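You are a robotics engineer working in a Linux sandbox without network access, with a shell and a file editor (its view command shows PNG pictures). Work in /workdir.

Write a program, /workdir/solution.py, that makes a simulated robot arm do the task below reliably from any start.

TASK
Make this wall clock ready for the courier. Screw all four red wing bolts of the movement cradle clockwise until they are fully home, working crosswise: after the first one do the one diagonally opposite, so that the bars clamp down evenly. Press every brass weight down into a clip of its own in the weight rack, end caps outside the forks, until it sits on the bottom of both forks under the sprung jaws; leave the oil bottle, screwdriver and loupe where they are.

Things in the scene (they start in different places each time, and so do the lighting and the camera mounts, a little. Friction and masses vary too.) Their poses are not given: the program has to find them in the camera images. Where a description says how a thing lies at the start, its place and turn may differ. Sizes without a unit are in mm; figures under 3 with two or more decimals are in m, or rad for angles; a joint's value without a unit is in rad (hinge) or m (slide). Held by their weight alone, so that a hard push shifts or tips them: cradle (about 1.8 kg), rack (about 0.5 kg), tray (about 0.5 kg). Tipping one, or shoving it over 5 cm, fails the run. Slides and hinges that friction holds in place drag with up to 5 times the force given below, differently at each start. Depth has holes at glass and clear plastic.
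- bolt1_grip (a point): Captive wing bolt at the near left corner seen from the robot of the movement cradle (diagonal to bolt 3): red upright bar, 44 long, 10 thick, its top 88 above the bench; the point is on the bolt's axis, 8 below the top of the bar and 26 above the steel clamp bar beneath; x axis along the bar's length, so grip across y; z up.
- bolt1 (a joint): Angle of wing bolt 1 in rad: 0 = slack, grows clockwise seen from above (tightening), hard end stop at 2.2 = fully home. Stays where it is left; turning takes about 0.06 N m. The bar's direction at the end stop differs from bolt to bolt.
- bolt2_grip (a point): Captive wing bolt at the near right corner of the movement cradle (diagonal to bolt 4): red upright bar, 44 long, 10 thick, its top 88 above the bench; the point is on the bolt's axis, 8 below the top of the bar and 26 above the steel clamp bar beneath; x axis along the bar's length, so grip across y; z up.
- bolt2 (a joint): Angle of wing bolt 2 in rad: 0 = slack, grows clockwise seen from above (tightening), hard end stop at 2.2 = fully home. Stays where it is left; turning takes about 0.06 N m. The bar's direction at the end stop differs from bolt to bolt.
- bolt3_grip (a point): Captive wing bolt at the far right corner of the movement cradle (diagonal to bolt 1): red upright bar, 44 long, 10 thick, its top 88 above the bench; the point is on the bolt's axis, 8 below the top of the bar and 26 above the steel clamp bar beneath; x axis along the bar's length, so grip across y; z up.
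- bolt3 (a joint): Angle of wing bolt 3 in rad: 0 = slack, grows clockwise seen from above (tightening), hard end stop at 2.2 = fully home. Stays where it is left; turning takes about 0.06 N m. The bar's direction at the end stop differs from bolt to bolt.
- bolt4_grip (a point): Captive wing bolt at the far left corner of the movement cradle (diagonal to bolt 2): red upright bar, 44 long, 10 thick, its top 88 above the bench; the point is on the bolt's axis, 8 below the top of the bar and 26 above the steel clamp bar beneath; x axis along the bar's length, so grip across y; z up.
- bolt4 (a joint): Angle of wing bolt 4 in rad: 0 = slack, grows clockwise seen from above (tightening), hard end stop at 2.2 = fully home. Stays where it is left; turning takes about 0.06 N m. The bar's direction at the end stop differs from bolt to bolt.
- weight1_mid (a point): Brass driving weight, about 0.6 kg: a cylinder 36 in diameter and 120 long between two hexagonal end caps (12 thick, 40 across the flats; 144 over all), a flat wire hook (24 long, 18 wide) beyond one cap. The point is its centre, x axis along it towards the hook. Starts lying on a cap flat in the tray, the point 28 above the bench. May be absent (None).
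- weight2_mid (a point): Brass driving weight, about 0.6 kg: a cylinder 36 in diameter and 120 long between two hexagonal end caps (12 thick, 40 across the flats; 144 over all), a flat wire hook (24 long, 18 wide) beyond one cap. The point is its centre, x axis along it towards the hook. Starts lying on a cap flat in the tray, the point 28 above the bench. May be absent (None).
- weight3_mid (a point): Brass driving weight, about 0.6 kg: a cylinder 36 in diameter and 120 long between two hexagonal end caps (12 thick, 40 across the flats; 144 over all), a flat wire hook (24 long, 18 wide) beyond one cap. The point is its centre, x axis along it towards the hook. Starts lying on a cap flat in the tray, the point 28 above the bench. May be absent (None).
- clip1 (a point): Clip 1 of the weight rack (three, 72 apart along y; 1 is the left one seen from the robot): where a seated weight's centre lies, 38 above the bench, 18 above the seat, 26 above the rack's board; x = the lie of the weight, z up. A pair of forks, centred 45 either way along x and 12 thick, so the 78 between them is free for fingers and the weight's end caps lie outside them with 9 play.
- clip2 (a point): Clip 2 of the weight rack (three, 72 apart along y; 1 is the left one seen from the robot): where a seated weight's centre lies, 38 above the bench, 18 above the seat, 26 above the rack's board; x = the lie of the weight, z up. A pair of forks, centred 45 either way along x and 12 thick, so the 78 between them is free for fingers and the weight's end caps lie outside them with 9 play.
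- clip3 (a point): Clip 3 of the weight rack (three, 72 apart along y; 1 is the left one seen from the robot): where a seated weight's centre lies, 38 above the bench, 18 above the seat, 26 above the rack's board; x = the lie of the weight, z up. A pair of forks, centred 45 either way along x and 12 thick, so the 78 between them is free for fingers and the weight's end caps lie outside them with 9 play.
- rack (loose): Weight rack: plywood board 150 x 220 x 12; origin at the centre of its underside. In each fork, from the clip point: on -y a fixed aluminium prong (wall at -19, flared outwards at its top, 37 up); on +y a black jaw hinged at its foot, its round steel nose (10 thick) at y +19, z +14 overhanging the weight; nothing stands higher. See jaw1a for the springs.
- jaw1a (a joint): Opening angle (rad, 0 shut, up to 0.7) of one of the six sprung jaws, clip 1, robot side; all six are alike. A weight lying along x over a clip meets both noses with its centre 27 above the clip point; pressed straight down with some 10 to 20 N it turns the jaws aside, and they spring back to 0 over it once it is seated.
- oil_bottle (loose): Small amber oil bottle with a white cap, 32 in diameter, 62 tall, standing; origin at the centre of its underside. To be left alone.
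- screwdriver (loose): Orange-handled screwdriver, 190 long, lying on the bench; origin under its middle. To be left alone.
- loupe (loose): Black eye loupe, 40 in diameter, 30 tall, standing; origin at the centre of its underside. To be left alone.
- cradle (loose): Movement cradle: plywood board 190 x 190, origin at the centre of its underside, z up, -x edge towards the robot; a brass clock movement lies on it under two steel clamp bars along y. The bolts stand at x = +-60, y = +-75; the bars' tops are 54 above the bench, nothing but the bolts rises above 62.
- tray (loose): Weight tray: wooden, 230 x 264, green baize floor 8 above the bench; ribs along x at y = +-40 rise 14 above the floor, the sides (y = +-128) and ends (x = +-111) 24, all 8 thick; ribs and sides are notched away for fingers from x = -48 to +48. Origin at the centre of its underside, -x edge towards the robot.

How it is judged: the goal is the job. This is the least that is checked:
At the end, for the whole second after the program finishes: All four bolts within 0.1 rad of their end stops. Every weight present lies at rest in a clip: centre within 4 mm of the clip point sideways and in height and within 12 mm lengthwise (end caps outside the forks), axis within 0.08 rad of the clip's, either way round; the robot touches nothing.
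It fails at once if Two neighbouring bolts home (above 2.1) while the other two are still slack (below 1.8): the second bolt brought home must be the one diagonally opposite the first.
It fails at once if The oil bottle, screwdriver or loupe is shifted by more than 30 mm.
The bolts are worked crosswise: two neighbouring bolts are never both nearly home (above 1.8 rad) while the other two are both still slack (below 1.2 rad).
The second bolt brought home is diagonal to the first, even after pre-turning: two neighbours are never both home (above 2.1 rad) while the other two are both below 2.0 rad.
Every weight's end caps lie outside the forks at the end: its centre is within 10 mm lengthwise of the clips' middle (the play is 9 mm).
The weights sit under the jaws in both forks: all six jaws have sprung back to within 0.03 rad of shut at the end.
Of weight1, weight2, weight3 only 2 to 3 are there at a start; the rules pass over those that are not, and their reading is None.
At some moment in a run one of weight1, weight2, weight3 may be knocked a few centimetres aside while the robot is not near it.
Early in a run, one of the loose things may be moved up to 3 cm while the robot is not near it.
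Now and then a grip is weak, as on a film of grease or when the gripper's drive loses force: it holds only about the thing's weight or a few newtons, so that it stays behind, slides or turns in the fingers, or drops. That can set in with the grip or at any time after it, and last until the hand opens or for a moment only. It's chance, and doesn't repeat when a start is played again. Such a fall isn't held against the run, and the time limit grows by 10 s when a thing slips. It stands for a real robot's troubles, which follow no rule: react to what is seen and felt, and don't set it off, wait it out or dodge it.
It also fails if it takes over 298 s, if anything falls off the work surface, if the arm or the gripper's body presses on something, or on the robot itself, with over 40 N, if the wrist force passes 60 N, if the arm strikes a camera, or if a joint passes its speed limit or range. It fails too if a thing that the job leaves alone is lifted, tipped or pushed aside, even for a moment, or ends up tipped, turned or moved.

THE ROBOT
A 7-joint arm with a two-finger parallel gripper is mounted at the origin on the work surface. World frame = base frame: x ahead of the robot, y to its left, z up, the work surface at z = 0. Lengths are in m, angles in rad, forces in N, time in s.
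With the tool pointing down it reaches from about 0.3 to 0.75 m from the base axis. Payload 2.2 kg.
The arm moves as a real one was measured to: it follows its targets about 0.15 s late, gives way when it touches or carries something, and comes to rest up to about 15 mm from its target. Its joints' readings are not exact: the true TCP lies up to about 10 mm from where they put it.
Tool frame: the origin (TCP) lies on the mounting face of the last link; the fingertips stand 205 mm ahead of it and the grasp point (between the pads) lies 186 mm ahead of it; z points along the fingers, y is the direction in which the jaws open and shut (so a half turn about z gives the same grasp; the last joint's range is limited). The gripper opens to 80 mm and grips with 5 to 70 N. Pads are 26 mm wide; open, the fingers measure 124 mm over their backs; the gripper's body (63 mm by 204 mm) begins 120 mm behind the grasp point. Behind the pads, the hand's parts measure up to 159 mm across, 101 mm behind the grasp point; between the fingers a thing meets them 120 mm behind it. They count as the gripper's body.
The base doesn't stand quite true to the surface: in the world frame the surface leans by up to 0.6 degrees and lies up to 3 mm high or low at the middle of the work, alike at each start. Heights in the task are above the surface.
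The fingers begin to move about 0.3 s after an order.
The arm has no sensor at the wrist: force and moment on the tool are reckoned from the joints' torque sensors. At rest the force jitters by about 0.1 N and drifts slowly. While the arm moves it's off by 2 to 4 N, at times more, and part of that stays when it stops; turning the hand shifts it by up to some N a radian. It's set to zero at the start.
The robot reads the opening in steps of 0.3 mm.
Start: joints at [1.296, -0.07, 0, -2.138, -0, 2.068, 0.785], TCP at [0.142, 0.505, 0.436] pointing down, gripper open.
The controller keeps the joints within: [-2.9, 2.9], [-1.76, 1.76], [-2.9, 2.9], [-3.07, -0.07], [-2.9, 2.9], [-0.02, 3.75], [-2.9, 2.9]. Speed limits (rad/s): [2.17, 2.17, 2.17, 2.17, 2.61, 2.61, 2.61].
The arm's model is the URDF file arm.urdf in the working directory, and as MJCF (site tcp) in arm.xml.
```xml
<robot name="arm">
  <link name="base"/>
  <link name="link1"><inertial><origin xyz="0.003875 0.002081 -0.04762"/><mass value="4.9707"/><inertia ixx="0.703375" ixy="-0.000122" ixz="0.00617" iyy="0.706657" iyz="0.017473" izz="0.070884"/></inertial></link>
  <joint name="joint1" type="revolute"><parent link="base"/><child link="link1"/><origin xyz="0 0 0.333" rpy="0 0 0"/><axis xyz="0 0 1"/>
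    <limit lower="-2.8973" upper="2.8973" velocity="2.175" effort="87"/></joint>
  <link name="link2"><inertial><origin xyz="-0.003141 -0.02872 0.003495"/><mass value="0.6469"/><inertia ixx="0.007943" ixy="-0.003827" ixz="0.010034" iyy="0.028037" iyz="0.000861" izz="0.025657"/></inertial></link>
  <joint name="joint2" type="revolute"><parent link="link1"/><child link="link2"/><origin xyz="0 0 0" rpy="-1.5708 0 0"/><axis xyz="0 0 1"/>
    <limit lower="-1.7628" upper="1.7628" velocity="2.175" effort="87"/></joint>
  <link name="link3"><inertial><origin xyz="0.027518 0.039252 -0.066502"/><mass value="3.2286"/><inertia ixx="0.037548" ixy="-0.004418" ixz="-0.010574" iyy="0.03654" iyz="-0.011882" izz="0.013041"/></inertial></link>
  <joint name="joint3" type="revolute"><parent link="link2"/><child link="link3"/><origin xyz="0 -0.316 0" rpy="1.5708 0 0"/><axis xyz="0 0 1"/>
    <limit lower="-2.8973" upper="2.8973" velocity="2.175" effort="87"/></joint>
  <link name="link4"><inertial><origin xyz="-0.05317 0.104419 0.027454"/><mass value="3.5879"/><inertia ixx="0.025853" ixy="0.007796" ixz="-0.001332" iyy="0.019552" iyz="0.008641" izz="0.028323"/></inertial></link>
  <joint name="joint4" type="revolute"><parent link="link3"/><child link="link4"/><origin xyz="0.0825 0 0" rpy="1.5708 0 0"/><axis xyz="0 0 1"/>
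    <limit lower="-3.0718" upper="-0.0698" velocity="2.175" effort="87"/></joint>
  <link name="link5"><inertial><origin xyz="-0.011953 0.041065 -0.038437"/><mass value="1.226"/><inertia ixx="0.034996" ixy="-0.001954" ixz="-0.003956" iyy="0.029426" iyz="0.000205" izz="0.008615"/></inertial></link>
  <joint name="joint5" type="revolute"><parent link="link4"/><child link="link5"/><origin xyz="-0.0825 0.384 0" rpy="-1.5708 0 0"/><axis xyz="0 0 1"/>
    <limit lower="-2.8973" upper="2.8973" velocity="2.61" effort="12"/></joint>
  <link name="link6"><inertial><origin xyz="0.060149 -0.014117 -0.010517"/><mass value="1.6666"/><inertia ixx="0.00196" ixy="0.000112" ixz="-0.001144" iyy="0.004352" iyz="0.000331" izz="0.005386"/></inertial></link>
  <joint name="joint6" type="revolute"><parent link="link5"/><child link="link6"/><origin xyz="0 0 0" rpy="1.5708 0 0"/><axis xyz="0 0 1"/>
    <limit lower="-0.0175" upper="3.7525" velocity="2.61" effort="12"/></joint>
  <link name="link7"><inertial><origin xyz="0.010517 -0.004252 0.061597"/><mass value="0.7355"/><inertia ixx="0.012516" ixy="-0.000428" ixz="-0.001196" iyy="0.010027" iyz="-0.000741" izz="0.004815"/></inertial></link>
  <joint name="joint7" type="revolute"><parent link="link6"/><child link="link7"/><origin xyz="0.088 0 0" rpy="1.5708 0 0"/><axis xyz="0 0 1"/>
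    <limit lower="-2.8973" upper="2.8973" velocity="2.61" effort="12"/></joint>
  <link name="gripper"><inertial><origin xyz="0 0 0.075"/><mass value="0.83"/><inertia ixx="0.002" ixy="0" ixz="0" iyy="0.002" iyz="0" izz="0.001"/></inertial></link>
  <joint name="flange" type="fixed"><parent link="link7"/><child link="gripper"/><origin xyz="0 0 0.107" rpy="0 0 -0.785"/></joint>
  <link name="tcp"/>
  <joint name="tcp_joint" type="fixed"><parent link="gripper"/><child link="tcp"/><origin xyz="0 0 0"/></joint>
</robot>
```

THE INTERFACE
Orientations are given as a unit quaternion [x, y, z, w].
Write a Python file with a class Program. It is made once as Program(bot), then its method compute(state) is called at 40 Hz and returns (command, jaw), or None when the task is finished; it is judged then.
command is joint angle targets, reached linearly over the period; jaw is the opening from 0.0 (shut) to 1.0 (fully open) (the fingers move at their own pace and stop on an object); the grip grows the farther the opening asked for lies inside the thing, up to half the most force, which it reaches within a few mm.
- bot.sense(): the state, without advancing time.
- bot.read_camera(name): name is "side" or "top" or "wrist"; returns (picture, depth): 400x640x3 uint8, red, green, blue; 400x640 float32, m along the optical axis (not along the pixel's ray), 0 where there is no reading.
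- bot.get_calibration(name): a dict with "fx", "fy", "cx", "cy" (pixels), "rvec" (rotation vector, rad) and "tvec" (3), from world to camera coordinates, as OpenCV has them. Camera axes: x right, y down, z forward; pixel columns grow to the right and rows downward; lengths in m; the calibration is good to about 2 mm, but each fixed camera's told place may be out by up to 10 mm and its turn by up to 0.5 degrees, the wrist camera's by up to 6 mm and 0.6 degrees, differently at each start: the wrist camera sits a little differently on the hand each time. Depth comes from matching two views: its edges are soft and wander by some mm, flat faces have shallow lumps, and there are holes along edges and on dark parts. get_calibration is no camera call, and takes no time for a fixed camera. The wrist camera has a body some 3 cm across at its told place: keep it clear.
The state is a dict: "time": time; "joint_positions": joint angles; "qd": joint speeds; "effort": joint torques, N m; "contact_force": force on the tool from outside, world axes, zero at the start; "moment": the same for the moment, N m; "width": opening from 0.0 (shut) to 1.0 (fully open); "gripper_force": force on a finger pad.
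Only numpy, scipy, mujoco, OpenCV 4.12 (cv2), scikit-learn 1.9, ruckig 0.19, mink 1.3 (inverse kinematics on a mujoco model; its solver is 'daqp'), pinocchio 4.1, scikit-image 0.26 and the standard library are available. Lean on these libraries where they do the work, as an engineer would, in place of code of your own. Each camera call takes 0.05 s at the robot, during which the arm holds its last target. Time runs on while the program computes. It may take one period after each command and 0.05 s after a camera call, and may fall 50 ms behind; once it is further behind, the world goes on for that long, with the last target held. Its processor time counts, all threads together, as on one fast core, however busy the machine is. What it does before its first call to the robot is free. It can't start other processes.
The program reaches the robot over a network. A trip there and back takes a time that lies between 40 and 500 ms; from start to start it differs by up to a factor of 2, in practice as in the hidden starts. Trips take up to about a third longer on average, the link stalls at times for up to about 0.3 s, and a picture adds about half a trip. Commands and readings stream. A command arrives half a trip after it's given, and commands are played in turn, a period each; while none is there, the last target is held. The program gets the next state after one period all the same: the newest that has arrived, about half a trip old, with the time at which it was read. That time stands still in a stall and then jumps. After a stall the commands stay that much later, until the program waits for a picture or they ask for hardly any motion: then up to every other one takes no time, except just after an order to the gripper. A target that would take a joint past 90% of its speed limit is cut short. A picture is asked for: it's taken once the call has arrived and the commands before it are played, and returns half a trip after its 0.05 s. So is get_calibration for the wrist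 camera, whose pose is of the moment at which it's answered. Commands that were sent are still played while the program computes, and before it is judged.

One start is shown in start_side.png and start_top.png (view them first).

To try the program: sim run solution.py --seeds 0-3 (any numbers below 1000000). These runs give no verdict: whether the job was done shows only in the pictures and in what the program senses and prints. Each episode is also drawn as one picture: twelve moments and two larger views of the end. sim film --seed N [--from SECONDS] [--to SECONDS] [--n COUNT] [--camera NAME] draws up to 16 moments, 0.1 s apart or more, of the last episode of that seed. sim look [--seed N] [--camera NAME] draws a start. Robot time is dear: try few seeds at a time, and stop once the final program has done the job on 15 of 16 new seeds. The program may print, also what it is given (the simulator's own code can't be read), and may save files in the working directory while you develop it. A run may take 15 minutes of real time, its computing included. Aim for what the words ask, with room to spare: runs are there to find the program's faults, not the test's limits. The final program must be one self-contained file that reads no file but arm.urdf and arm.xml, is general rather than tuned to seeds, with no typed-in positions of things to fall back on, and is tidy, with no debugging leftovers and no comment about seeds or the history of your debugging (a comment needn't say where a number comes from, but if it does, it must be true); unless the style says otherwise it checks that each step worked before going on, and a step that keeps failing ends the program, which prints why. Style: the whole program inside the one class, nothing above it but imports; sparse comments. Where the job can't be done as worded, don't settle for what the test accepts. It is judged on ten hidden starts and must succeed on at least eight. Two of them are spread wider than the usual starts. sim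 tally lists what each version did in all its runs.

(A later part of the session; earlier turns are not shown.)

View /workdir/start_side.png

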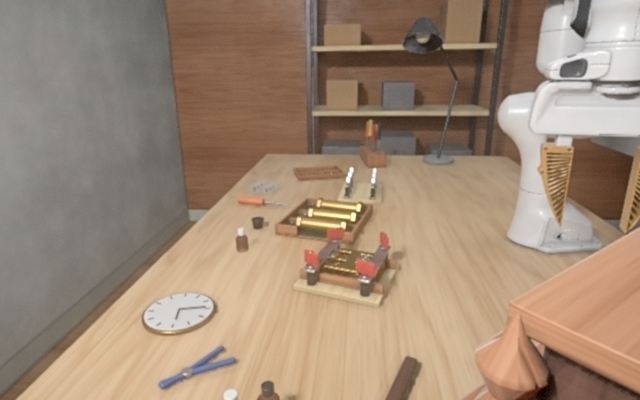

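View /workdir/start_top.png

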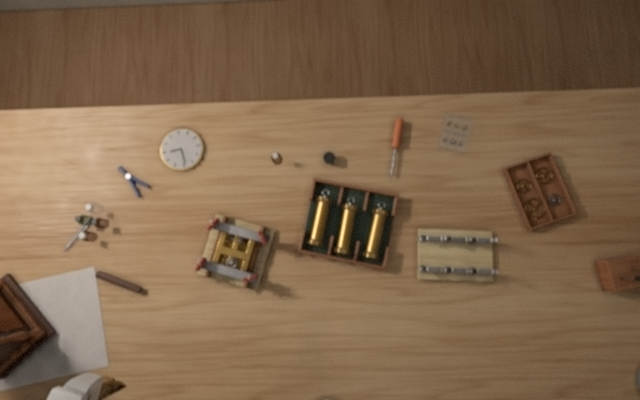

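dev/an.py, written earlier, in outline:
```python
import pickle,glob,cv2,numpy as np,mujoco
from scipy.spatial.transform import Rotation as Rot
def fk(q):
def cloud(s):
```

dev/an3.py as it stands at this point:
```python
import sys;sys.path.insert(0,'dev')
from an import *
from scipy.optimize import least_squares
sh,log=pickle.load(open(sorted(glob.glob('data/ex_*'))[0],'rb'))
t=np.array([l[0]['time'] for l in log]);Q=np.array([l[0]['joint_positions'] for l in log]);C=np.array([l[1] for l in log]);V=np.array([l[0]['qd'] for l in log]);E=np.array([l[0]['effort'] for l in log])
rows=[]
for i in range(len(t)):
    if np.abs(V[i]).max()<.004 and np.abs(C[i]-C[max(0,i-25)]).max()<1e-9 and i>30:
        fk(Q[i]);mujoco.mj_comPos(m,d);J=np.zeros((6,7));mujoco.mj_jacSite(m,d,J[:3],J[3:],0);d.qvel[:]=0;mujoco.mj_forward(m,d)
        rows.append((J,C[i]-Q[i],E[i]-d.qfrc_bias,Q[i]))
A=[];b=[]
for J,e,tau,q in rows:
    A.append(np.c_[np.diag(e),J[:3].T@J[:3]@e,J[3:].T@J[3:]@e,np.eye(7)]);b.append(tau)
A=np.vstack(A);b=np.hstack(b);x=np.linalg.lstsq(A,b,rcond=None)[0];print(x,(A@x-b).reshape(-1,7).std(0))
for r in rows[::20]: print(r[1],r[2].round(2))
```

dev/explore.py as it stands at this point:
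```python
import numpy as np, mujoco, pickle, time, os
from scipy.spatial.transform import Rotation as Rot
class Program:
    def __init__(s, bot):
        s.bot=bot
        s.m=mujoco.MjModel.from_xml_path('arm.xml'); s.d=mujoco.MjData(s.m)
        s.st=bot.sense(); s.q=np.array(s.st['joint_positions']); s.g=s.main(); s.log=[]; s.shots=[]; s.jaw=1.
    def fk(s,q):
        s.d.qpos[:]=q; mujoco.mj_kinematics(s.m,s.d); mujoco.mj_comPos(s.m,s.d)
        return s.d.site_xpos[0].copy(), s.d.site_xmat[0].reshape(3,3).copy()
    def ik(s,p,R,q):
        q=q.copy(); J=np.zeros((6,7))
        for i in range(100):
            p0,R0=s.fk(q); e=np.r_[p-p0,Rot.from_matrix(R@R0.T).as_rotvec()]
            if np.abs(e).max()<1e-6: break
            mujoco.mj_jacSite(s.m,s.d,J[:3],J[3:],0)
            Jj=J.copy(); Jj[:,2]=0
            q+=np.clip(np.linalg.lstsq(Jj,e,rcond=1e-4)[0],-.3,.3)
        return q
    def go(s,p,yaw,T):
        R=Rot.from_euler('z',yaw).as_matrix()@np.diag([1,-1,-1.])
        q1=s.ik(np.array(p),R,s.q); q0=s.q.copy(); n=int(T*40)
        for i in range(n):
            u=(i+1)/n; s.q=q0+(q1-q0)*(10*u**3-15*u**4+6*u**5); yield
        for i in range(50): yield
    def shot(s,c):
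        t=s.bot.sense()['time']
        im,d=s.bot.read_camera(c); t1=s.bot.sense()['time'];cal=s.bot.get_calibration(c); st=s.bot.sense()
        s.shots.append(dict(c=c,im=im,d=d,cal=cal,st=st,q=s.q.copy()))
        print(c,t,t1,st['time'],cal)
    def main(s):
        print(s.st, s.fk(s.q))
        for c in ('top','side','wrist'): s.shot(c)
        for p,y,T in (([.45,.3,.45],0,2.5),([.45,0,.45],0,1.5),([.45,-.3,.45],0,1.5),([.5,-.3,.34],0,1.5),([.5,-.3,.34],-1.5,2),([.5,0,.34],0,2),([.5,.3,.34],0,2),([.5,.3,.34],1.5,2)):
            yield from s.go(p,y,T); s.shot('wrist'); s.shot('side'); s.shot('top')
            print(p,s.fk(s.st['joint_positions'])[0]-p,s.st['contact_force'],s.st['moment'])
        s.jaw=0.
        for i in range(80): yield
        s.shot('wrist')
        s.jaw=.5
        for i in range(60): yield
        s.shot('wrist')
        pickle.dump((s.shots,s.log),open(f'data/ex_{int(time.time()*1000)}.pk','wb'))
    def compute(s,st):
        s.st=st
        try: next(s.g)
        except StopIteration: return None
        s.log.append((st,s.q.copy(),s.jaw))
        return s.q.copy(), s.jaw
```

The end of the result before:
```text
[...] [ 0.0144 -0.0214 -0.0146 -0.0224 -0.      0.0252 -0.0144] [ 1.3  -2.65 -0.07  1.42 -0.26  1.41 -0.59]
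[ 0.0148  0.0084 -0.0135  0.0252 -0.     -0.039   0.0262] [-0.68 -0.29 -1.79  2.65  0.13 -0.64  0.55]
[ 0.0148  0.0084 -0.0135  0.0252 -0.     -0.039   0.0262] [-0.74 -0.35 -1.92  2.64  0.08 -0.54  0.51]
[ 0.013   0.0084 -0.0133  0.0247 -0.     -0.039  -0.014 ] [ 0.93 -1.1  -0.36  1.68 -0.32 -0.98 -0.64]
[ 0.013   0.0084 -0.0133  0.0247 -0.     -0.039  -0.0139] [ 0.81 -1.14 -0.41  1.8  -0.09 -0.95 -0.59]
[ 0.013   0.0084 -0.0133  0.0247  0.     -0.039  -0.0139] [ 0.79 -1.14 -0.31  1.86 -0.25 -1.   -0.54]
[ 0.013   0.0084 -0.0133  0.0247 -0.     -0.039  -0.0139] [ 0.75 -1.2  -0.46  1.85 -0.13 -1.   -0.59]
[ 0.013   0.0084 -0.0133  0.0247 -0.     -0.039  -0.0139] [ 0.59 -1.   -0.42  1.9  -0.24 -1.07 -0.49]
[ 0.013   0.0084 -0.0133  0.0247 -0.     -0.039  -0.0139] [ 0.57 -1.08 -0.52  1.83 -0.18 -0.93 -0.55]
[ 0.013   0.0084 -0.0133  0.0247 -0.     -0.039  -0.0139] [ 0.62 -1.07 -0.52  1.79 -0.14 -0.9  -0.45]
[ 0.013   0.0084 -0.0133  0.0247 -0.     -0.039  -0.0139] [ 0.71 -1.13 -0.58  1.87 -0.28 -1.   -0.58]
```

```bash
cd /workdir; cat > dev/ident.py <<'E'
import sys;sys.path.insert(0,'/workdir/dev')
E
python - <<'E'
s=open('/workdir/dev/explore.py').read()
a=s.index('    def main');b=s.index('    def compute')
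s=s[:a]+'''    def main(s):
        s.shot('top'); s.shot('wrist')
        rng=np.random.default_rng(0)
        for p,y in (([.42,.3,.42],0),([.66,0,.4],0),([.45,-.3,.42],1.5)):
            yield from s.go(p,y,2.2); s.shot('wrist')
            for k in range(9):
                if k==0: base=s.q.copy()
                q1=base+rng.choice([-1,1],7)*rng.uniform(.03,.07,7)*[1,.6,1,.6,1,1,1];q0=s.q.copy()
                for i in range(50):
                    s.q=q0+(q1-q0)*(i+1)/50; yield
                for i in range(22): yield
        pickle.dump((s.shots,s.log),open(f'data/id_{int(time.time()*1000)}.pk','wb'))
'''+s[b:]
s=s.replace("        print(c,t,t1,st['time'],cal)\n","")
open('/workdir/dev/ident.py','w').write(s)
E
time sim run dev/ident.py --seeds 2
cat > dev/an3.py <<'E'
import sys;sys.path.insert(0,'dev')
from an import *
sh,log=pickle.load(open(sorted(glob.glob('data/id_*'))[0],'rb'))
t=np.array([l[0]['time'] for l in log]);Q=np.array([l[0]['joint_positions'] for l in log]);C=np.array([l[1] for l in log]);V=np.array([l[0]['qd'] for l in log])
Js=[]
for q in Q:
    fk(q);mujoco.mj_comPos(m,d);J=np.zeros((6,7));mujoco.mj_jacSite(m,d,J[:3],J[3:],0);Js.append(J)
for kx in (400,750):
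  print(kx)
  for i in range(30,len(t)-1):
    if np.abs(C[i]-C[i-15]).max()<1e-9 and np.abs(C[i+1]-C[i]).max()>1e-6:
        K=np.diag([40,30,50,25,35,25,10])+Js[i].T@np.diag([kx]*3+[15]*3)@Js[i]
        mv=np.sign(Q[i]-Q[i-30])*(np.abs(Q[i]-Q[i-30])>.004)
        print(mv.astype(int),(K@(C[i]-Q[i])).round(2),np.abs(V[i]).max().round(3))
E
python dev/an3.py
```

```text
seed 2: ran (61.99 s)
  peaks (forces smoothed over 0.04 s; joint_speed as a share of its limit): {'wrist_N': 1.14, 'joint_speed': 0.65}
seed 2 drawn, picture: /workdir/pics/film_3_2.png
1 run
400
[0 0 0 0 0 0 0] [-0.86 -1.45  0.53 -0.06  0.18  1.01  0.63] 0.001
[ 1  1  1 -1 -1 -1 -1] [ 0.19 -0.29  0.09  0.11 -0.52 -0.91 -0.4 ] 0.007
[-1 -1 -1  0  1  1  0] [ 0.12 -1.59  0.14  0.95  1.08  0.82  0.56] 0.005
[ 1 -1  0  1  1  0  0] [ 0.45 -1.18  0.03  0.78  1.08  0.79  0.23] 0.002
[1 1 0 0 0 0 1] [-0.03 -0.64 -0.21  0.8   0.58  0.62  0.65] 0.002
[ 0  0  1 -1  0 -1 -1] [ 0.02 -0.32  0.1   0.11  1.03 -0.88 -0.39] 0.009
[ 0 -1 -1  1 -1  1  0] [ 0.19 -1.18 -0.33  0.74 -0.5   0.84  0.14] 0.002
[ 1  1  1 -1  1  0  1] [-0.12 -0.79 -0.21  0.3   1.11  0.94  0.65] 0.009
[-1 -1 -1  0 -1  0  0] [ 0.25 -1.43  0.32  0.39 -0.49  0.81  0.17] 0.001
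[1 0 0 1 1 1 0] [ 0.52 -1.17 -1.06  1.03  1.12  0.8   0.65] 0.005
[0 0 0 0 0 0 0] [-0.36  0.01  0.8   1.17  0.61 -1.14 -0.35] 0.001
[ 1  1  1  0 -1  1  0] [-0.17 -0.65 -0.04  1.05 -0.6   0.71  0.42] 0.01
[-1  0 -1  0  0  0  1] [ 0.31 -0.36  0.31 -0.01  1.03  0.15  0.69] 0.022
[ 1  0  1  0  0 -1  0] [ 0.24 -0.96  0.26 -0.09 -0.2  -0.93  0.21] 0.001
[-1  0 -1  0  0  0  1] [ 0.2  -0.95  0.02  0.43  0.46 -1.01  0.72] 0.017
[ 0  0  1  1  1  1 -1] [-0.19 -1.29  0.07  0.94  1.04  0.71 -0.36] 0.011
[ 1  0  0 -1  0  0  0] [ 0.35 -1.46 -0.28 -0.15  1.    0.44 -0.35] 0.002
[-1 -1  0 -1 -1 -1 -1] [-0.04 -1.74  0.78 -0.34 -0.58 -0.81 -0.33] 0.006
[ 1  1 -1  1  1  0  1] [ 0.66  0.09 -1.01  1.26  1.09 -1.19  0.74] 0.034
[ 0  1  1  0  0  1 -1] [-0.34 -0.38  0.31  0.91  0.27  0.72 -0.36] 0.007
[0 0 0 0 0 0 0] [-0.44 -1.89  1.   -0.05 -0.81  1.03 -0.35] 0.001
[ 1  1  1 -1  1  1  1] [ 0.17 -0.64  0.08  0.16  0.76  1.03  0.65] 0.003
[ 0 -1 -1  1 -1 -1  0] [ 0.36 -1.32 -0.06  1.   -0.85 -0.93  0.52] 0.002
[-1 -1  1 -1  1  0  0] [-0.8  -1.6   0.77 -0.17  0.77 -0.65  0.63] 0.007
[ 1  0 -1  1 -1  0 -1] [ 1.06 -1.5  -0.52  1.03 -0.86  0.34 -0.37] 0.004
[-1  0  1  0  1  1  0] [-0.56 -0.75  1.03  1.22  0.77  0.87 -0.31] 0.003
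[ 0  0  0  0 -1  0  1] [-0.72 -1.61  0.86  1.05 -0.85  0.93  0.63] 0.001
[ 1  1 -1  0  0 -1 -1] [ 1.11 -0.31 -0.54  0.71 -0.82 -0.89 -0.38] 0.013
[-1  0  0 -1  0  1  0] [-0.1  -0.67  0.75  0.13 -0.46  1.05  0.29] 0.002
750
[0 0 0 0 0 0 0] [-0.77 -1.92  0.63  0.01  0.19  0.95  0.63] 0.001
[ 1  1  1 -1 -1 -1 -1] [ 0.09 -0.7  -0.01  0.3  -0.53 -0.92 -0.4 ] 0.007
[-1 -1 -1  0  1  1  0] [ 0.52 -2.42  0.54  1.63  1.12  0.94  0.56] 0.005
[ 1 -1  0  1  1  0  0] [ 0.79 -1.77  0.39  1.32  1.1   0.89  0.23] 0.002
[1 1 0 0 0 0 1] [ 0.19 -1.01  0.01  1.29  0.59  0.75  0.65] 0.002
[ 0  0  1 -1  0 -1 -1] [ 0.02 -0.72  0.09  0.3   1.03 -0.88 -0.39] 0.009
[ 0 -1 -1  1 -1  1  0] [ 0.18 -1.76 -0.35  1.25 -0.5   0.93  0.14] 0.002
[ 1  1  1 -1  1  0  1] [ 0.13 -1.04  0.04  0.5   1.13  0.97  0.65] 0.009
[-1 -1 -1  0 -1  0  0] [ 0.47 -2.06  0.54  0.72 -0.47  0.84  0.17] 0.001
[1 0 0 1 1 1 0] [ 0.71 -1.83 -0.86  1.7   1.14  0.95  0.65] 0.005
[0 0 0 0 0 0 0] [-0.38 -0.57  0.77  1.82  0.61 -0.95 -0.35] 0.001
[ 1  1  1  0 -1  1  0] [-0.11 -1.09  0.01  1.61 -0.6   0.88  0.42] 0.01
[-1  0 -1  0  0  0  1] [ 0.91 -0.51  0.85  0.04  1.08  0.15  0.69] 0.022
[ 1  0  1  0  0 -1  0] [ 0.51 -1.75  0.5   0.13 -0.18 -0.99  0.21] 0.001
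[-1  0 -1  0  0  0  1] [ 0.67 -1.87  0.4   0.9   0.5  -0.98  0.72] 0.017
[ 0  0  1  1  1  1 -1] [-0.37 -2.09 -0.09  1.57  1.03  0.86 -0.36] 0.011
[ 1  0  0 -1  0  0  0] [ 0.32 -2.15 -0.31  0.02  1.    0.39 -0.35] 0.002
[-1 -1  0 -1 -1 -1 -1] [ 0.   -2.9   0.82 -0.1  -0.58 -0.94 -0.33] 0.006
[ 1  1 -1  1  1  0  1] [ 1.07 -0.51 -0.67  1.96  1.13 -0.99  0.74] 0.034
[ 0  1  1  0  0  1 -1] [-0.54 -0.63  0.13  1.35  0.26  0.87 -0.36] 0.007
[0 0 0 0 0 0 0] [-0.51 -2.63  0.94  0.1  -0.82  0.95 -0.35] 0.001
[ 1  1  1 -1  1  1  1] [ 0.59 -0.78  0.5   0.25  0.79  1.04  0.65] 0.003
[ 0 -1 -1  1 -1 -1  0] [ 0.62 -2.51  0.19  1.83 -0.83 -0.81  0.52] 0.002
[-1 -1  1 -1  1  0  0] [-0.55 -2.59  1.01  0.02  0.8  -0.76  0.63] 0.007
[ 1  0 -1  1 -1  0 -1] [ 1.09 -2.46 -0.5   1.79 -0.86  0.47 -0.37] 0.004
[-1  0  1  0  1  1  0] [-0.52 -1.21  1.07  1.92  0.78  1.07 -0.31] 0.003
[ 0  0  0  0 -1  0  1] [-0.54 -2.47  1.04  1.76 -0.84  1.07  0.63] 0.001
[ 1  1 -1  0  0 -1 -1] [ 1.17 -0.88 -0.48  1.24 -0.82 -0.78 -0.38] 0.013
[-1  0  0 -1  0  1  0] [ 0.17 -0.79  1.02  0.2  -0.44  1.06  0.29] 0.002

real	2m11.044s
user	0m0.036s
sys	0m0.018s
```

```bash
cd /workdir; cat > dev/an3.py <<'E'
import sys;sys.path.insert(0,'dev')
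from an import *
from scipy.optimize import least_squares
from scipy.ndimage import gaussian_filter1d as gf
sh,log=pickle.load(open(sorted(glob.glob('data/id_*'))[0],'rb'))
t=np.array([l[0]['time'] for l in log]);Q=np.array([l[0]['joint_positions'] for l in log]);C=np.array([l[1] for l in log]);V=np.array([l[0]['qd'] for l in log])
print(np.unique(np.diff(t).round(3),return_counts=True))
Js=[]
for q in Q:
    fk(q);mujoco.mj_comPos(m,d);J=np.zeros((6,7));mujoco.mj_jacSite(m,d,J[:3],J[3:],0);Js.append(J)
Js=np.array(Js)
for i in range(200,420,4): print('%.2f'%t[i],(C[i]-C[200]).round(3)[[0,1,2,3,6]],(Q[i]-C[200]).round(3)[[0,1,2,3,6]],V[i].round(3)[[0,1,2,3,6]])
Cd=np.vstack([C[:1]]*4+[C[:-4]]);Vs=gf(V,1,axis=0);A=np.gradient(Vs,axis=0)*40
ok=(np.abs(V)>.01)&(np.abs(V).max(1)<.2)[:,None]&(np.abs(A).max(1)<.15)[:,None]
print(ok.sum(0))
def res(x):
    e=Cd-Q-x[2]*V
    tau=e*[40,30,50,25,35,25,10]+np.einsum('nki,k,nkj,nj->ni',Js,np.repeat(x[:2],3),Js,e)
    return (tau-x[3:10]*np.sign(V)-x[10:17])
r=least_squares(lambda x:res(x)[ok],np.r_[400,15,.1,np.zeros(14)],loss='soft_l1',f_scale=.1);print(r.x,[res(r.x)[ok[:,j],j].std().round(2) for j in range(7)])
for kx in (400,750):
  r=least_squares(lambda x:res(np.r_[kx,15,x])[ok],np.r_[.1,np.zeros(14)],loss='soft_l1',f_scale=.1);print(r.x,[res(np.r_[kx,15,r.x])[ok[:,j],j].std().round(2) for j in range(7)])
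E
python dev/an3.py
```

```text
(array([0.   , 0.008, 0.017, 0.025, 0.033, 0.042, 0.05 , 0.067, 0.092, 0.108, 0.117, 0.142, 0.158, 0.167, 0.183, 0.2  , 0.217, 0.267, 0.342, 0.375, 0.575,
       0.6  ]), array([  74,   89,  528, 1085,  443,  104,   15,    1,    2,    3,    2,    1,    1,    1,    1,    1,    1,    1,    1,    1,    1,    1]))
5.86 [0. 0. 0. 0. 0.] [-0.002  0.002  0.001 -0.006  0.018] [ 0.024  0.018  0.011 -0.005 -0.017]
5.94 [0. 0. 0. 0. 0.] [-0.001  0.003  0.001 -0.006  0.016] [-0.001 -0.    -0.002 -0.    -0.022]
6.06 [0. 0. 0. 0. 0.] [-0.001  0.003  0.001 -0.006  0.014] [ 0.     0.     0.001 -0.    -0.008]
6.15 [-0.007 -0.001 -0.007  0.     0.002] [-0.001  0.003  0.001 -0.006  0.014] [-0.001 -0.    -0.001  0.001 -0.004]
6.26 [-0.017 -0.002 -0.017  0.001  0.004] [-0.001  0.003  0.001 -0.006  0.013] [ 0.001  0.     0.001  0.    -0.001]
6.35 [-0.027 -0.004 -0.026  0.001  0.007] [-0.001  0.003  0.001 -0.006  0.013] [-0.    -0.    -0.025  0.001  0.   ]
6.46 [-0.037 -0.005 -0.036  0.001  0.009] [-0.005  0.003 -0.007 -0.006  0.013] [-0.071  0.    -0.102  0.    -0.001]
6.56 [-0.046 -0.007 -0.045  0.002  0.012] [-0.015  0.003 -0.018 -0.005  0.013] [-0.119  0.    -0.12   0.022  0.   ]
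6.66 [-0.056 -0.008 -0.055  0.002  0.014] [-0.027  0.003 -0.029 -0.002  0.013] [-0.115 -0.001 -0.102  0.041  0.   ]
6.76 [-0.066 -0.01  -0.064  0.002  0.017] [-0.037  0.003 -0.039  0.002  0.013] [-0.091  0.    -0.084  0.038 -0.   ]
6.86 [-0.075 -0.011 -0.074  0.003  0.02 ] [-0.045  0.003 -0.047  0.005  0.013] [-0.083 -0.    -0.086  0.019 -0.   ]
6.96 [-0.085 -0.012 -0.083  0.003  0.022] [-0.054  0.003 -0.056  0.007  0.013] [-0.094 -0.001 -0.096  0.011 -0.   ]
7.06 [-0.095 -0.014 -0.093  0.004  0.025] [-0.064  0.003 -0.066  0.008  0.013] [-0.098 -0.006 -0.093  0.007 -0.   ]
7.16 [-0.105 -0.015 -0.102  0.004  0.027] [-0.074  0.002 -0.075  0.008  0.013] [-0.096 -0.013 -0.094  0.005  0.   ]
7.26 [-0.114 -0.017 -0.112  0.004  0.03 ] [-0.083  0.    -0.084  0.009  0.013] [-0.098 -0.017 -0.097  0.004 -0.   ]
7.36 [-0.122 -0.018 -0.119  0.005  0.032] [-0.093 -0.002 -0.094  0.009  0.013] [-0.1   -0.017 -0.097  0.004 -0.001]
7.46 [-0.122 -0.018 -0.119  0.005  0.032] [-0.103 -0.003 -0.104  0.009  0.013] [-0.1   -0.017 -0.097  0.001 -0.001]
7.57 [-0.122 -0.018 -0.119  0.005  0.032] [-0.114 -0.005 -0.114  0.01   0.013] [-0.098 -0.015 -0.095  0.002 -0.001]
7.65 [-0.122 -0.018 -0.119  0.005  0.032] [-0.121 -0.006 -0.12   0.01   0.013] [-0.058 -0.011 -0.036 -0.001 -0.   ]
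7.77 [-0.122 -0.018 -0.119  0.005  0.032] [-0.123 -0.007 -0.12   0.01   0.013] [-0.001  0.001  0.005  0.    -0.001]
7.85 [-0.122 -0.018 -0.119  0.005  0.032] [-0.123 -0.007 -0.12   0.01   0.013] [ 0.001  0.002  0.001  0.    -0.   ]
7.96 [-0.121 -0.022 -0.119  0.008  0.031] [-0.123 -0.007 -0.12   0.01   0.013] [-0.     0.001 -0.     0.    -0.   ]
8.06 [-0.12  -0.027 -0.119  0.014  0.029] [-0.123 -0.007 -0.12   0.01   0.013] [-0.     0.    -0.001 -0.001  0.001]
8.16 [-0.119 -0.032 -0.12   0.019  0.028] [-0.123 -0.007 -0.12   0.01   0.013] [ 0.    -0.006  0.     0.007  0.   ]
8.27 [-0.118 -0.037 -0.12   0.024  0.027] [-0.123 -0.009 -0.12   0.014  0.013] [ 0.    -0.037  0.     0.057  0.   ]
8.37 [-0.116 -0.042 -0.121  0.029  0.026] [-0.123 -0.014 -0.12   0.02   0.013] [ 0.005 -0.063  0.001  0.065  0.   ]
8.45 [-0.115 -0.047 -0.121  0.035  0.025] [-0.122 -0.02  -0.12   0.025  0.013] [ 0.01  -0.07  -0.     0.053 -0.   ]
8.57 [-0.114 -0.052 -0.121  0.04   0.024] [-0.121 -0.028 -0.12   0.03   0.013] [ 0.01  -0.061 -0.     0.041 -0.001]
8.65 [-0.113 -0.057 -0.122  0.045  0.023] [-0.12  -0.032 -0.12   0.034  0.013] [ 0.009 -0.053 -0.     0.044  0.   ]
8.76 [-0.112 -0.063 -0.122  0.05   0.021] [-0.119 -0.038 -0.12   0.039  0.013] [ 0.008 -0.048  0.001  0.052  0.   ]
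8.86 [-0.111 -0.068 -0.122  0.056  0.02 ] [-0.119 -0.042 -0.12   0.044  0.013] [ 0.008 -0.049  0.001  0.055 -0.   ]
8.96 [-0.11  -0.073 -0.123  0.061  0.019] [-0.118 -0.048 -0.12   0.05   0.013] [ 0.008 -0.053  0.     0.053  0.   ]
9.06 [-0.109 -0.078 -0.123  0.066  0.018] [-0.117 -0.053 -0.12   0.055  0.013] [ 0.009 -0.052  0.     0.052 -0.   ]
9.16 [-0.108 -0.082 -0.123  0.07   0.017] [-0.116 -0.058 -0.12   0.06   0.013] [ 0.009 -0.053 -0.     0.052 -0.   ]
9.26 [-0.108 -0.082 -0.123  0.07   0.017] [-0.115 -0.063 -0.12   0.065  0.013] [ 0.009 -0.053 -0.     0.051  0.   ]
9.36 [-0.108 -0.082 -0.123  0.07   0.017] [-0.114 -0.069 -0.12   0.07   0.013] [ 0.009 -0.053 -0.     0.051 -0.   ]
9.46 [-0.108 -0.082 -0.123  0.07   0.017] [-0.114 -0.073 -0.12   0.074  0.013] [ 0.004 -0.036 -0.     0.009 -0.   ]
9.57 [-0.108 -0.082 -0.123  0.07   0.017] [-0.114 -0.075 -0.12   0.074  0.013] [ 0.     0.001  0.    -0.002 -0.   ]
9.62 [-0.108 -0.082 -0.123  0.07   0.017] [-0.114 -0.075 -0.12   0.074  0.013] [-0.    -0.002 -0.001 -0.    -0.001]
9.76 [-0.103 -0.078 -0.123  0.07   0.022] [-0.114 -0.075 -0.12   0.074  0.013] [-0.    -0.002 -0.     0.    -0.   ]
9.85 [-0.096 -0.072 -0.123  0.071  0.029] [-0.114 -0.075 -0.12   0.074  0.013] [ 0.    -0.     0.    -0.001  0.001]
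9.96 [-0.089 -0.066 -0.123  0.071  0.037] [-0.113 -0.075 -0.12   0.074  0.013] [ 0.013 -0.    -0.001 -0.001  0.   ]
10.06 [-0.082 -0.06  -0.122  0.072  0.044] [-0.11  -0.075 -0.12   0.074  0.013] [0.064 0.009 0.001 0.001 0.001]
10.16 [-0.075 -0.055 -0.122  0.072  0.051] [-0.102 -0.072 -0.12   0.074  0.013] [ 0.084  0.043 -0.     0.     0.008]
10.25 [-0.068 -0.049 -0.122  0.073  0.058] [-0.094 -0.067 -0.12   0.074  0.016] [ 0.08   0.065 -0.     0.     0.045]
10.36 [-0.06  -0.043 -0.122  0.073  0.065] [-0.086 -0.06  -0.12   0.074  0.022] [ 0.072  0.068  0.    -0.     0.058]
10.46 [-0.053 -0.037 -0.121  0.074  0.072] [-0.079 -0.053 -0.12   0.074  0.028] [ 0.069  0.059  0.    -0.     0.062]
10.57 [-0.046 -0.032 -0.121  0.074  0.079] [-0.071 -0.047 -0.12   0.074  0.035] [0.072 0.052 0.001 0.001 0.066]
10.67 [-0.039 -0.026 -0.121  0.075  0.086] [-0.064 -0.042 -0.12   0.074  0.041] [ 0.072  0.051  0.002 -0.001  0.068]
10.76 [-0.032 -0.02  -0.12   0.075  0.093] [-0.058 -0.038 -0.12   0.074  0.048] [0.071 0.053 0.002 0.001 0.068]
10.86 [-0.025 -0.015 -0.12   0.076  0.1  ] [-0.051 -0.032 -0.12   0.074  0.054] [0.071 0.055 0.003 0.    0.068]
10.96 [-0.02  -0.01  -0.12   0.076  0.106] [-0.043 -0.027 -0.119  0.074  0.061] [0.07  0.056 0.003 0.    0.068]
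11.07 [-0.02  -0.01  -0.12   0.076  0.106] [-0.036 -0.021 -0.119  0.074  0.068] [ 0.07   0.055  0.003 -0.     0.068]
11.15 [-0.02  -0.01  -0.12   0.076  0.106] [-0.03  -0.016 -0.119  0.074  0.074] [ 0.07   0.055  0.003 -0.001  0.068]
11.26 [-0.02  -0.01  -0.12   0.076  0.106] [-0.024 -0.011 -0.119  0.074  0.08 ] [ 0.032  0.03  -0.    -0.001  0.031]
[471 350 448 374 333 285 258]
[65.103   1.5976  0.1326  0.5771  0.4362  0.4571  0.3452  0.8021  0.6814  0.2988 -0.1138 -0.3531 -0.0741  0.0155  0.1122 -0.1154  0.0508] [np.float64(0.39), np.float64(0.18), np.float64(0.49), np.float64(0.21), np.float64(0.2), np.float64(0.16), np.float64(0.08)]
[ 0.173   0.7648  0.8229  0.6099  0.7116  0.946   0.969   0.5962 -0.1043 -1.061  -0.0435  0.5772  0.2037 -0.0159  0.1135] [np.float64(0.98), np.float64(0.34), np.float64(0.77), np.float64(0.38), np.float64(0.25), np.float64(0.2), np.float64(0.16)]
[ 0.177   0.9112  1.2605  0.736   1.0685  0.9607  1.0417  0.5888  0.0766 -1.6551  0.0407  1.0053  0.2076  0.0407  0.1164] [np.float64(1.58), np.float64(0.51), np.float64(1.21), np.float64(0.59), np.float64(0.25), np.float64(0.23), np.float64(0.16)]
```

```bash
cd /workdir; cat > dev/an4.py <<'E'
import sys;sys.path.insert(0,'dev')
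from an import *
from scipy.optimize import least_squares
def cal(s):
    p,Rt=fk(s['st']['joint_positions']);T=(cloud(s)-p)@Rt
    near=((s['d']>0)&(s['d']<.23)).astype(np.uint8)
    near=cv2.erode(cv2.morphologyEx(near,cv2.MORPH_CLOSE,np.ones((3,3),np.uint8)),np.ones((5,5),np.uint8))>0
    P=T[near&(s['d']>0)];P=P[(P[:,2]>.09)&(P[:,2]<.19)]
    c=np.array([0,0,.186]);x=np.zeros(5)
    x[0]=.012-np.percentile(P[:,0],70); x[1]=-(np.percentile(P[P[:,1]>0,1],2)+np.percentile(P[P[:,1]<0,1],98))/2
    mv=lambda x,P:Rot.from_rotvec(x[2:]).apply(P-c)+c+[x[0],x[1],0]
    for it in range(3):
        Q=mv(x,P);inner=(Q[:,0]<.007)&(np.abs(np.abs(Q[:,1])-.04)<.003);front=(np.abs(Q[:,0]-.012)<.003)&(np.abs(Q[:,1])>.043)
        r=least_squares(lambda x:np.r_[np.abs(mv(x,P[inner])[:,1])-.04,mv(x,P[front])[:,0]-.012],x,loss='soft_l1',f_scale=.0005);x=r.x
    Q=mv(x,P);k=(Q[:,2]>.135)&(Q[:,2]<.18)
    ap=Q[k,2]+(np.abs(Q[k,1])-.04)/.41
    pl,sd=plane((mv(np.r_[x],T[(s['d']>.25)][::10]))@Rt.T+p)
    print(x,inner.sum(),front.sum(),r.fun.std().round(5),np.percentile(ap,[80,90,95]),'pl',pl[:2],round(pl@[p[0],p[1],1],4))
    return Q
for f in sorted(glob.glob('data/*.pk')):
  sh,log=pickle.load(open(f,'rb'));print(f)
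  for s in [s for s in sh if s['c']=='wrist' and s['st']['width']>.99][:7]: Q=cal(s)
for z in np.arange(.09,.19,.01):
    k=(Q[:,2]>z)&(Q[:,2]<z+.01);q=Q[k];i=q[:,0]<.007;f=(np.abs(q[:,1])>.043)
    print(z.round(2),np.median(q[i&(q[:,1]>0),1]).round(4),np.median(q[i&(q[:,1]<0),1]).round(4),np.percentile(q[f,0],[10,50,90]),np.percentile(np.abs(q[:,1]),98).round(4),np.percentile(q[:,0],.5).round(4))
E
python dev/an4.py 2>&1 | grep -v Warn
```

```text
data/ex_1799217678385.pk
[ 0.0042  0.0039 -0.0052  0.0162  0.0031] 5347 18080 0.00083 [0.198  0.2038 0.2067] pl [0.0154 0.0132] 0.0015
[ 0.0042  0.004  -0.0066  0.0163  0.0034] 5224 18093 0.00083 [0.198  0.2038 0.2068] pl [ 0.0253 -0.0122] 0.0021
[ 0.0042  0.004  -0.0072  0.0158  0.0029] 5261 18032 0.00082 [0.1981 0.2039 0.2066] pl [ 0.0212 -0.0224] 0.0038
[ 0.0042  0.0038 -0.0044  0.0166  0.0032] 5263 18107 0.00083 [0.1987 0.2045 0.207 ] pl [ 0.0144 -0.026 ] 0.0071
[ 0.0042  0.0039 -0.0053  0.0159  0.0032] 5295 18113 0.00084 [0.1977 0.2037 0.2064] pl [ 0.0147 -0.0264] 0.0077
[ 0.0041  0.0039 -0.0049  0.0145  0.0028] 5314 17789 0.00083 [0.198  0.2042 0.2069] pl [ 0.0016 -0.0353] 0.0077
[ 0.0042  0.004  -0.0067  0.0161  0.0031] 5372 18125 0.00083 [0.1981 0.2041 0.2068] pl [ 0.0219 -0.0216] 0.0045
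data/ex_1799217685496.pk
[ 0.0048 -0.0019 -0.0128  0.0132  0.0019] 5259 18400 0.00086 [0.1988 0.2046 0.2072] pl [0.0163 0.0105] 0.0019
[ 0.0048 -0.0019 -0.0129  0.0133  0.002 ] 5284 17235 0.00085 [0.1987 0.2043 0.2068] pl [ 0.0229 -0.0127] 0.0025
[ 0.005  -0.002  -0.012   0.0146  0.002 ] 5267 17728 0.00086 [0.199  0.2044 0.2071] pl [ 0.0205 -0.0212] 0.0043
[ 0.005  -0.0019 -0.0124  0.0149  0.002 ] 5276 17855 0.00085 [0.1983 0.2041 0.2066] pl [ 0.0133 -0.0281] 0.0075
[ 0.0048 -0.0019 -0.0128  0.0131  0.0018] 5414 18224 0.00085 [0.199  0.2046 0.2073] pl [ 0.0127 -0.0279] 0.0083
[ 0.0049 -0.002  -0.0123  0.0144  0.0018] 5369 16749 0.00084 [0.1992 0.2046 0.2072] pl [ 0.0003 -0.0359] 0.0082
[ 0.0049 -0.002  -0.0119  0.0142  0.0017] 5318 18197 0.00085 [0.1986 0.204  0.2063] pl [ 0.0206 -0.0207] 0.0051
data/id_1799218049167.pk
[ 0.0056 -0.0014  0.0023  0.0142 -0.0044] 5069 18373 0.00083 [0.1981 0.2041 0.2067] pl [0.0152 0.0142] 0.0023
[ 0.0055 -0.0014  0.003   0.0129 -0.0049] 5061 18350 0.00082 [0.1979 0.2041 0.2066] pl [ 0.0249 -0.0096] 0.0028
[ 0.0056 -0.0014  0.0017  0.0143 -0.0047] 5062 18232 0.00082 [0.1979 0.2041 0.2067] pl [ 0.0235 -0.0223] 0.0056
[ 0.0056 -0.0015  0.0028  0.014  -0.0045] 5118 18340 0.00082 [0.198  0.2043 0.2069] pl [ 0.0035 -0.0117] 0.0079
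0.09 0.04 -0.04 [0.0108 0.012  0.0128] 0.0764 -0.0087
0.1 0.04 -0.04 [0.0105 0.0119 0.0129] 0.075 -0.01
0.11 0.0399 -0.04 [0.0107 0.0121 0.013 ] 0.0745 -0.0092
0.12 0.0401 -0.04 [0.0109 0.0122 0.0131] 0.0761 -0.0087
0.13 0.04 -0.0399 [0.0109 0.0122 0.0132] 0.069 -0.0095
0.14 0.0401 -0.04 [0.0106 0.0121 0.0132] 0.0661 -0.0083
0.15 0.0401 -0.0399 [0.0101 0.0118 0.0132] 0.0626 -0.0078
0.16 0.04 -0.04 [0.0096 0.0117 0.0131] 0.0589 -0.0085
0.17 0.0396 -0.0398 [0.0093 0.0117 0.013 ] 0.055 -0.007
0.18 0.0394 -0.0403 [0.0092 0.0113 0.0129] 0.0516 -0.0071
```

```bash
cd /workdir; cat > dev/toy.py <<'E'
import numpy as np,mujoco,collections
from scipy.spatial.transform import Rotation as Rot
np.set_printoptions(precision=2,suppress=True,linewidth=160)
KQ=np.array([40,30,50,25,35,25,10.]);KX=np.array([400]*3+[15]*3)
F=np.array([.75,.8,.65,.6,.85,.93,.5]);B=np.array([0,-1,0,.55,.15,0,.14])
M=mujoco.MjModel.from_xml_path('arm.xml');D=mujoco.MjData(M)
def fk(q):
    D.qpos[:]=q;mujoco.mj_kinematics(M,D);mujoco.mj_comPos(M,D);R=D.site_xmat[0].reshape(3,3).copy();J=np.zeros((6,7));mujoco.mj_jacSite(M,D,J[:3],J[3:],0)
    Jg=J.copy();p=D.site_xpos[0]+R[:,2]*.186;mujoco.mj_jac(M,D,Jg[:3],None,p,8);return p,R,J,Jg
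def ik(p,R,q):
    q=q.copy()
    for i in range(50):
        p0,R0,_,J=fk(q);e=np.r_[p-p0,Rot.from_matrix(R@R0.T).as_rotvec()]
        if abs(e).max()<1e-5:break
        J[:,2]=0;q+=np.clip(np.linalg.lstsq(J,e,rcond=1e-4)[0],-.3,.3)
    return q
class Plant:
    def __init__(s,rng,q):
        s.m=mujoco.MjModel.from_xml_path('arm.xml');s.m.opt.gravity[:]=0;s.m.opt.timestep=.025/8;s.m.dof_frictionloss[:]=F*rng.uniform(.75,1.3,7);s.m.dof_solimp[:,:2]=.9999;s.m.dof_solref[:,0]=.007
        s.b=B+rng.normal(0,1,7)*[.2,.3,.2,.2,.1,.1,.03];s.d=mujoco.MjData(s.m);s.d.qpos[:]=q;s.Q=collections.deque([q]*rng.integers(3,14))
    def step(s,c):
        s.Q.append(c);c=s.Q.popleft()
        J=fk(s.d.qpos)[2];K=np.diag(KQ)+J.T*KX@J
        for i in range(8):
            s.d.qfrc_applied[:]=K@(c-s.d.qpos-.12*s.d.qvel)-s.b;mujoco.mj_step(s.m,s.d)
        return s.d.qpos.copy(),s.d.qvel.copy()
def trial(seed,ks,ki,ff):
    rng=np.random.default_rng(seed);R=np.diag([1,-1,-1.]);p=np.array([.5,0,.2]);qd=ik(p,R,np.array([0,0,0,-2,0,2,.78]));pl=Plant(rng,qd);s=np.zeros(7);sf=s.copy();I=s.copy();out=[]
    q=qd;v=q*0
    def tick(qn):
        nonlocal qd,s,sf,q,v
        s=np.clip(s+(qn-qd)/.001,-1,1);qd=qn;sf+=.35*(s-sf);J=fk(qd)[2];K=np.diag(KQ)+J.T*KX@J
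        q,v=pl.step(qd+np.linalg.solve(K,B+ff*F*sf+I));return K
    for k in range(3):
      p1=np.array([rng.uniform(.38,.65),rng.uniform(-.3,.3),.12])
      for p1 in (p1,p1+[.003,-.002,-.07]):
        p0=p;dev=0
        for i in range(70):
            u=min(1,(i+1)/55);p=p0+(p1-p0)*u**3*(10-15*u+6*u*u);K=tick(ik(p,R,qd));dev=max(dev,np.linalg.norm((fk(q)[0]-p)[:2]))
        e0=np.linalg.norm(fk(q)[0]-p)
        for i in range(160):
            pm,Rm,_,_=fk(q);e=qd-q
            if np.linalg.norm(pm-p)<.0008 and Rot.from_matrix(R@Rm.T).magnitude()<.008 and abs(v).max()<.01:break
            e=e-.25*v
            s=np.clip(s+ks*e*.025,-1,1);I+=ki*np.diag(K)*e*.025*(abs(s)>.99);K=tick(qd)
        for j in range(20):tick(qd)
        out.append((e0*1e3,i/40,np.linalg.norm(fk(q)[0]-p)*1e3,dev*1e3))
    return out
for ks,ki,ff in ((0,0,0),(500,1,.8),(1500,1,.8),(1500,2,.8),(3000,2,.7),(1500,1,.95),(3000,1,.85)):
    o=np.array([trial(s,ks,ki,ff) for s in range(10)]);a=o[:,0::2].reshape(-1,4);b=o[:,1::2].reshape(-1,4)
    print(ks,ki,ff,a.mean(0)[:3],a.max(0)[:3],'|',b.mean(0),b.max(0))
E
time python dev/toy.py
```

```text
0 0 0 [5.4  3.97 5.16] [10.78  3.98 10.63] | [5.57 3.97 5.44 6.72] [ 9.57  3.98  9.36 10.57]
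500 1 0.8 [3.38 2.58 0.9 ] [6.78 3.98 4.8 ] | [2.38 2.56 0.66 3.08] [4.66 3.98 0.96 6.1 ]
1500 1 0.8 [20.01  2.13  8.74] [486.97   3.98 149.82] | [12.67  2.13 19.96 13.56] [160.9    3.98 370.61 155.59]
1500 2 0.8 [361.34   3.16 437.96] [1339.21    3.98 1100.47] | [436.36   3.05 510.51 422.76] [1494.65    3.98 1462.78 1293.04]
3000 2 0.7 [395.65   3.13 510.86] [1283.79    3.98 1625.06] | [520.64   3.13 675.24 514.48] [1587.84    3.98 1464.71 1589.66]
1500 1 0.95 [30.97  2.37 20.1 ] [485.69   3.98 248.25] | [24.67  2.27 29.27 25.8 ] [275.94   3.98 361.97 285.04]
3000 1 0.85 [11.12  2.17 10.61] [140.35   3.98 248.36] | [12.24  1.78  7.25 13.17] [257.23   3.98 161.06 264.94]

real	0m45.338s
user	0m44.108s
sys	0m0.507s
```

```bash
cd /workdir; sed -i 's/I+=ki\*np.diag(K)\*e\*.025\*(abs(s)>.99)/I+=ki*K@e*.025/; s/^for ks,ki,ff in .*/for ks,ki,ff in ((0,2,.8),(500,1.5,.8),(1500,1.5,.8),(1500,2.5,.8),(4000,1.5,.7),(1500,1.5,.95),(4000,1.5,.85),(4000,1,.85)):/' dev/toy.py; time python dev/toy.py
```

```text
0 2 0.8 [5.27 2.22 0.55] [14.01  3.98  1.18] | [5.87 2.28 0.64 5.5 ] [12.28  3.98  1.62 11.  ]
500 1.5 0.8 [3.4  1.95 0.66] [6.4  3.98 1.17] | [2.69 1.54 0.51 3.26] [6.19 3.67 1.23 7.41]
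1500 1.5 0.8 [3.53 1.46 0.51] [6.7  3.1  1.25] | [2.38 1.17 0.6  3.19] [4.84 1.9  1.78 5.9 ]
1500 2.5 0.8 [3.59 2.1  0.79] [7.78 3.98 2.76] | [2.41 1.44 0.64 3.31] [4.54 3.98 1.49 5.96]
4000 1.5 0.7 [3.64 1.43 0.44] [7.06 3.35 0.9 ] | [2.6  1.14 0.47 3.59] [5.68 1.68 0.81 6.43]
1500 1.5 0.95 [3.97 1.86 0.88] [7.38 3.98 2.14] | [2.29 1.33 0.65 2.64] [3.79 3.98 2.25 5.03]
4000 1.5 0.85 [3.56 1.31 0.46] [6.85 2.2  0.78] | [2.25 1.04 0.55 3.06] [4.48 2.   1.34 5.71]
4000 1 0.85 [3.55 1.46 0.54] [6.96 2.9  0.78] | [2.13 1.29 0.55 2.98] [4.35 2.92 0.88 5.57]

real	0m44.836s
user	0m45.190s
sys	0m0.148s
```

```bash
cd /workdir; python - <<'E'
s=open('dev/toy.py').read()
s=s.replace("""p=p0+(p1-p0)*u**3*(10-15*u+6*u*u);K=tick(ik(p,R,qd));""","""p=p0+(p1-p0)*u**3*(10-15*u+6*u*u);K=tick(ik(p,R,qd));H.append((qd,p));pm=fk(q)[0];e=track(H,pm,q);s=np.clip(s+mv*ks*e*.025,-1,1);I+=mi*K@e*.025;""")
s=s.replace("p0=p;dev=0","p0=p;dev=0;H=collections.deque([(qd,p)],30)").replace("def trial(seed,ks,ki,ff)","""def track(H,pm,q):
    Q=np.array([h[0] for h in H]);P=np.array([h[1] for h in H]);u=np.linspace(0,len(H)-1,8*len(H));ii=np.arange(len(H))
    d=np.linalg.norm(np.stack([np.interp(u,ii,c) for c in P.T],1)-pm,axis=1);k=u[d.argmin()]
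    return np.array([np.interp(k,ii,c) for c in Q.T])-q
def trial(seed,ks,ki,ff,mv,mi)""")
s=s[:s.index('for ks,ki,ff in')]+'''for a_ in ((4000,1.5,.85,0,1.5),(4000,1.5,.85,1,1.5),(4000,1.5,.85,.3,1),(4000,1.5,.85,0,.7)):
    o=np.array([trial(s,*a_) for s in range(10)]);a=o[:,0::2].reshape(-1,4);b=o[:,1::2].reshape(-1,4)
    print(a_,a.mean(0)[:3],a.max(0)[:3],'|',b.mean(0),b.max(0))
'''
open('dev/toy2.py','w').write(s)
E
time python dev/toy2.py
```

```text
(4000, 1.5, 0.85, 0, 1.5) [3.58 1.35 0.48] [8.93 2.45 1.13] | [1.34 0.89 0.58 3.14] [2.51 2.17 2.44 7.01]
(4000, 1.5, 0.85, 1, 1.5) [2.95 0.98 0.57] [7.57 1.8  2.19] | [1.13 0.64 0.56 3.17] [1.95 1.48 1.41 6.48]
(4000, 1.5, 0.85, 0.3, 1) [3.07 1.13 0.46] [7.83 2.15 0.92] | [1.36 0.69 0.54 3.09] [2.06 1.55 1.43 5.36]
(4000, 1.5, 0.85, 0, 0.7) [3.33 1.16 0.48] [7.67 2.17 0.95] | [1.67 0.78 0.63 3.09] [2.55 1.98 1.52 5.21]

real	0m22.947s
user	0m23.409s
sys	0m0.120s
```

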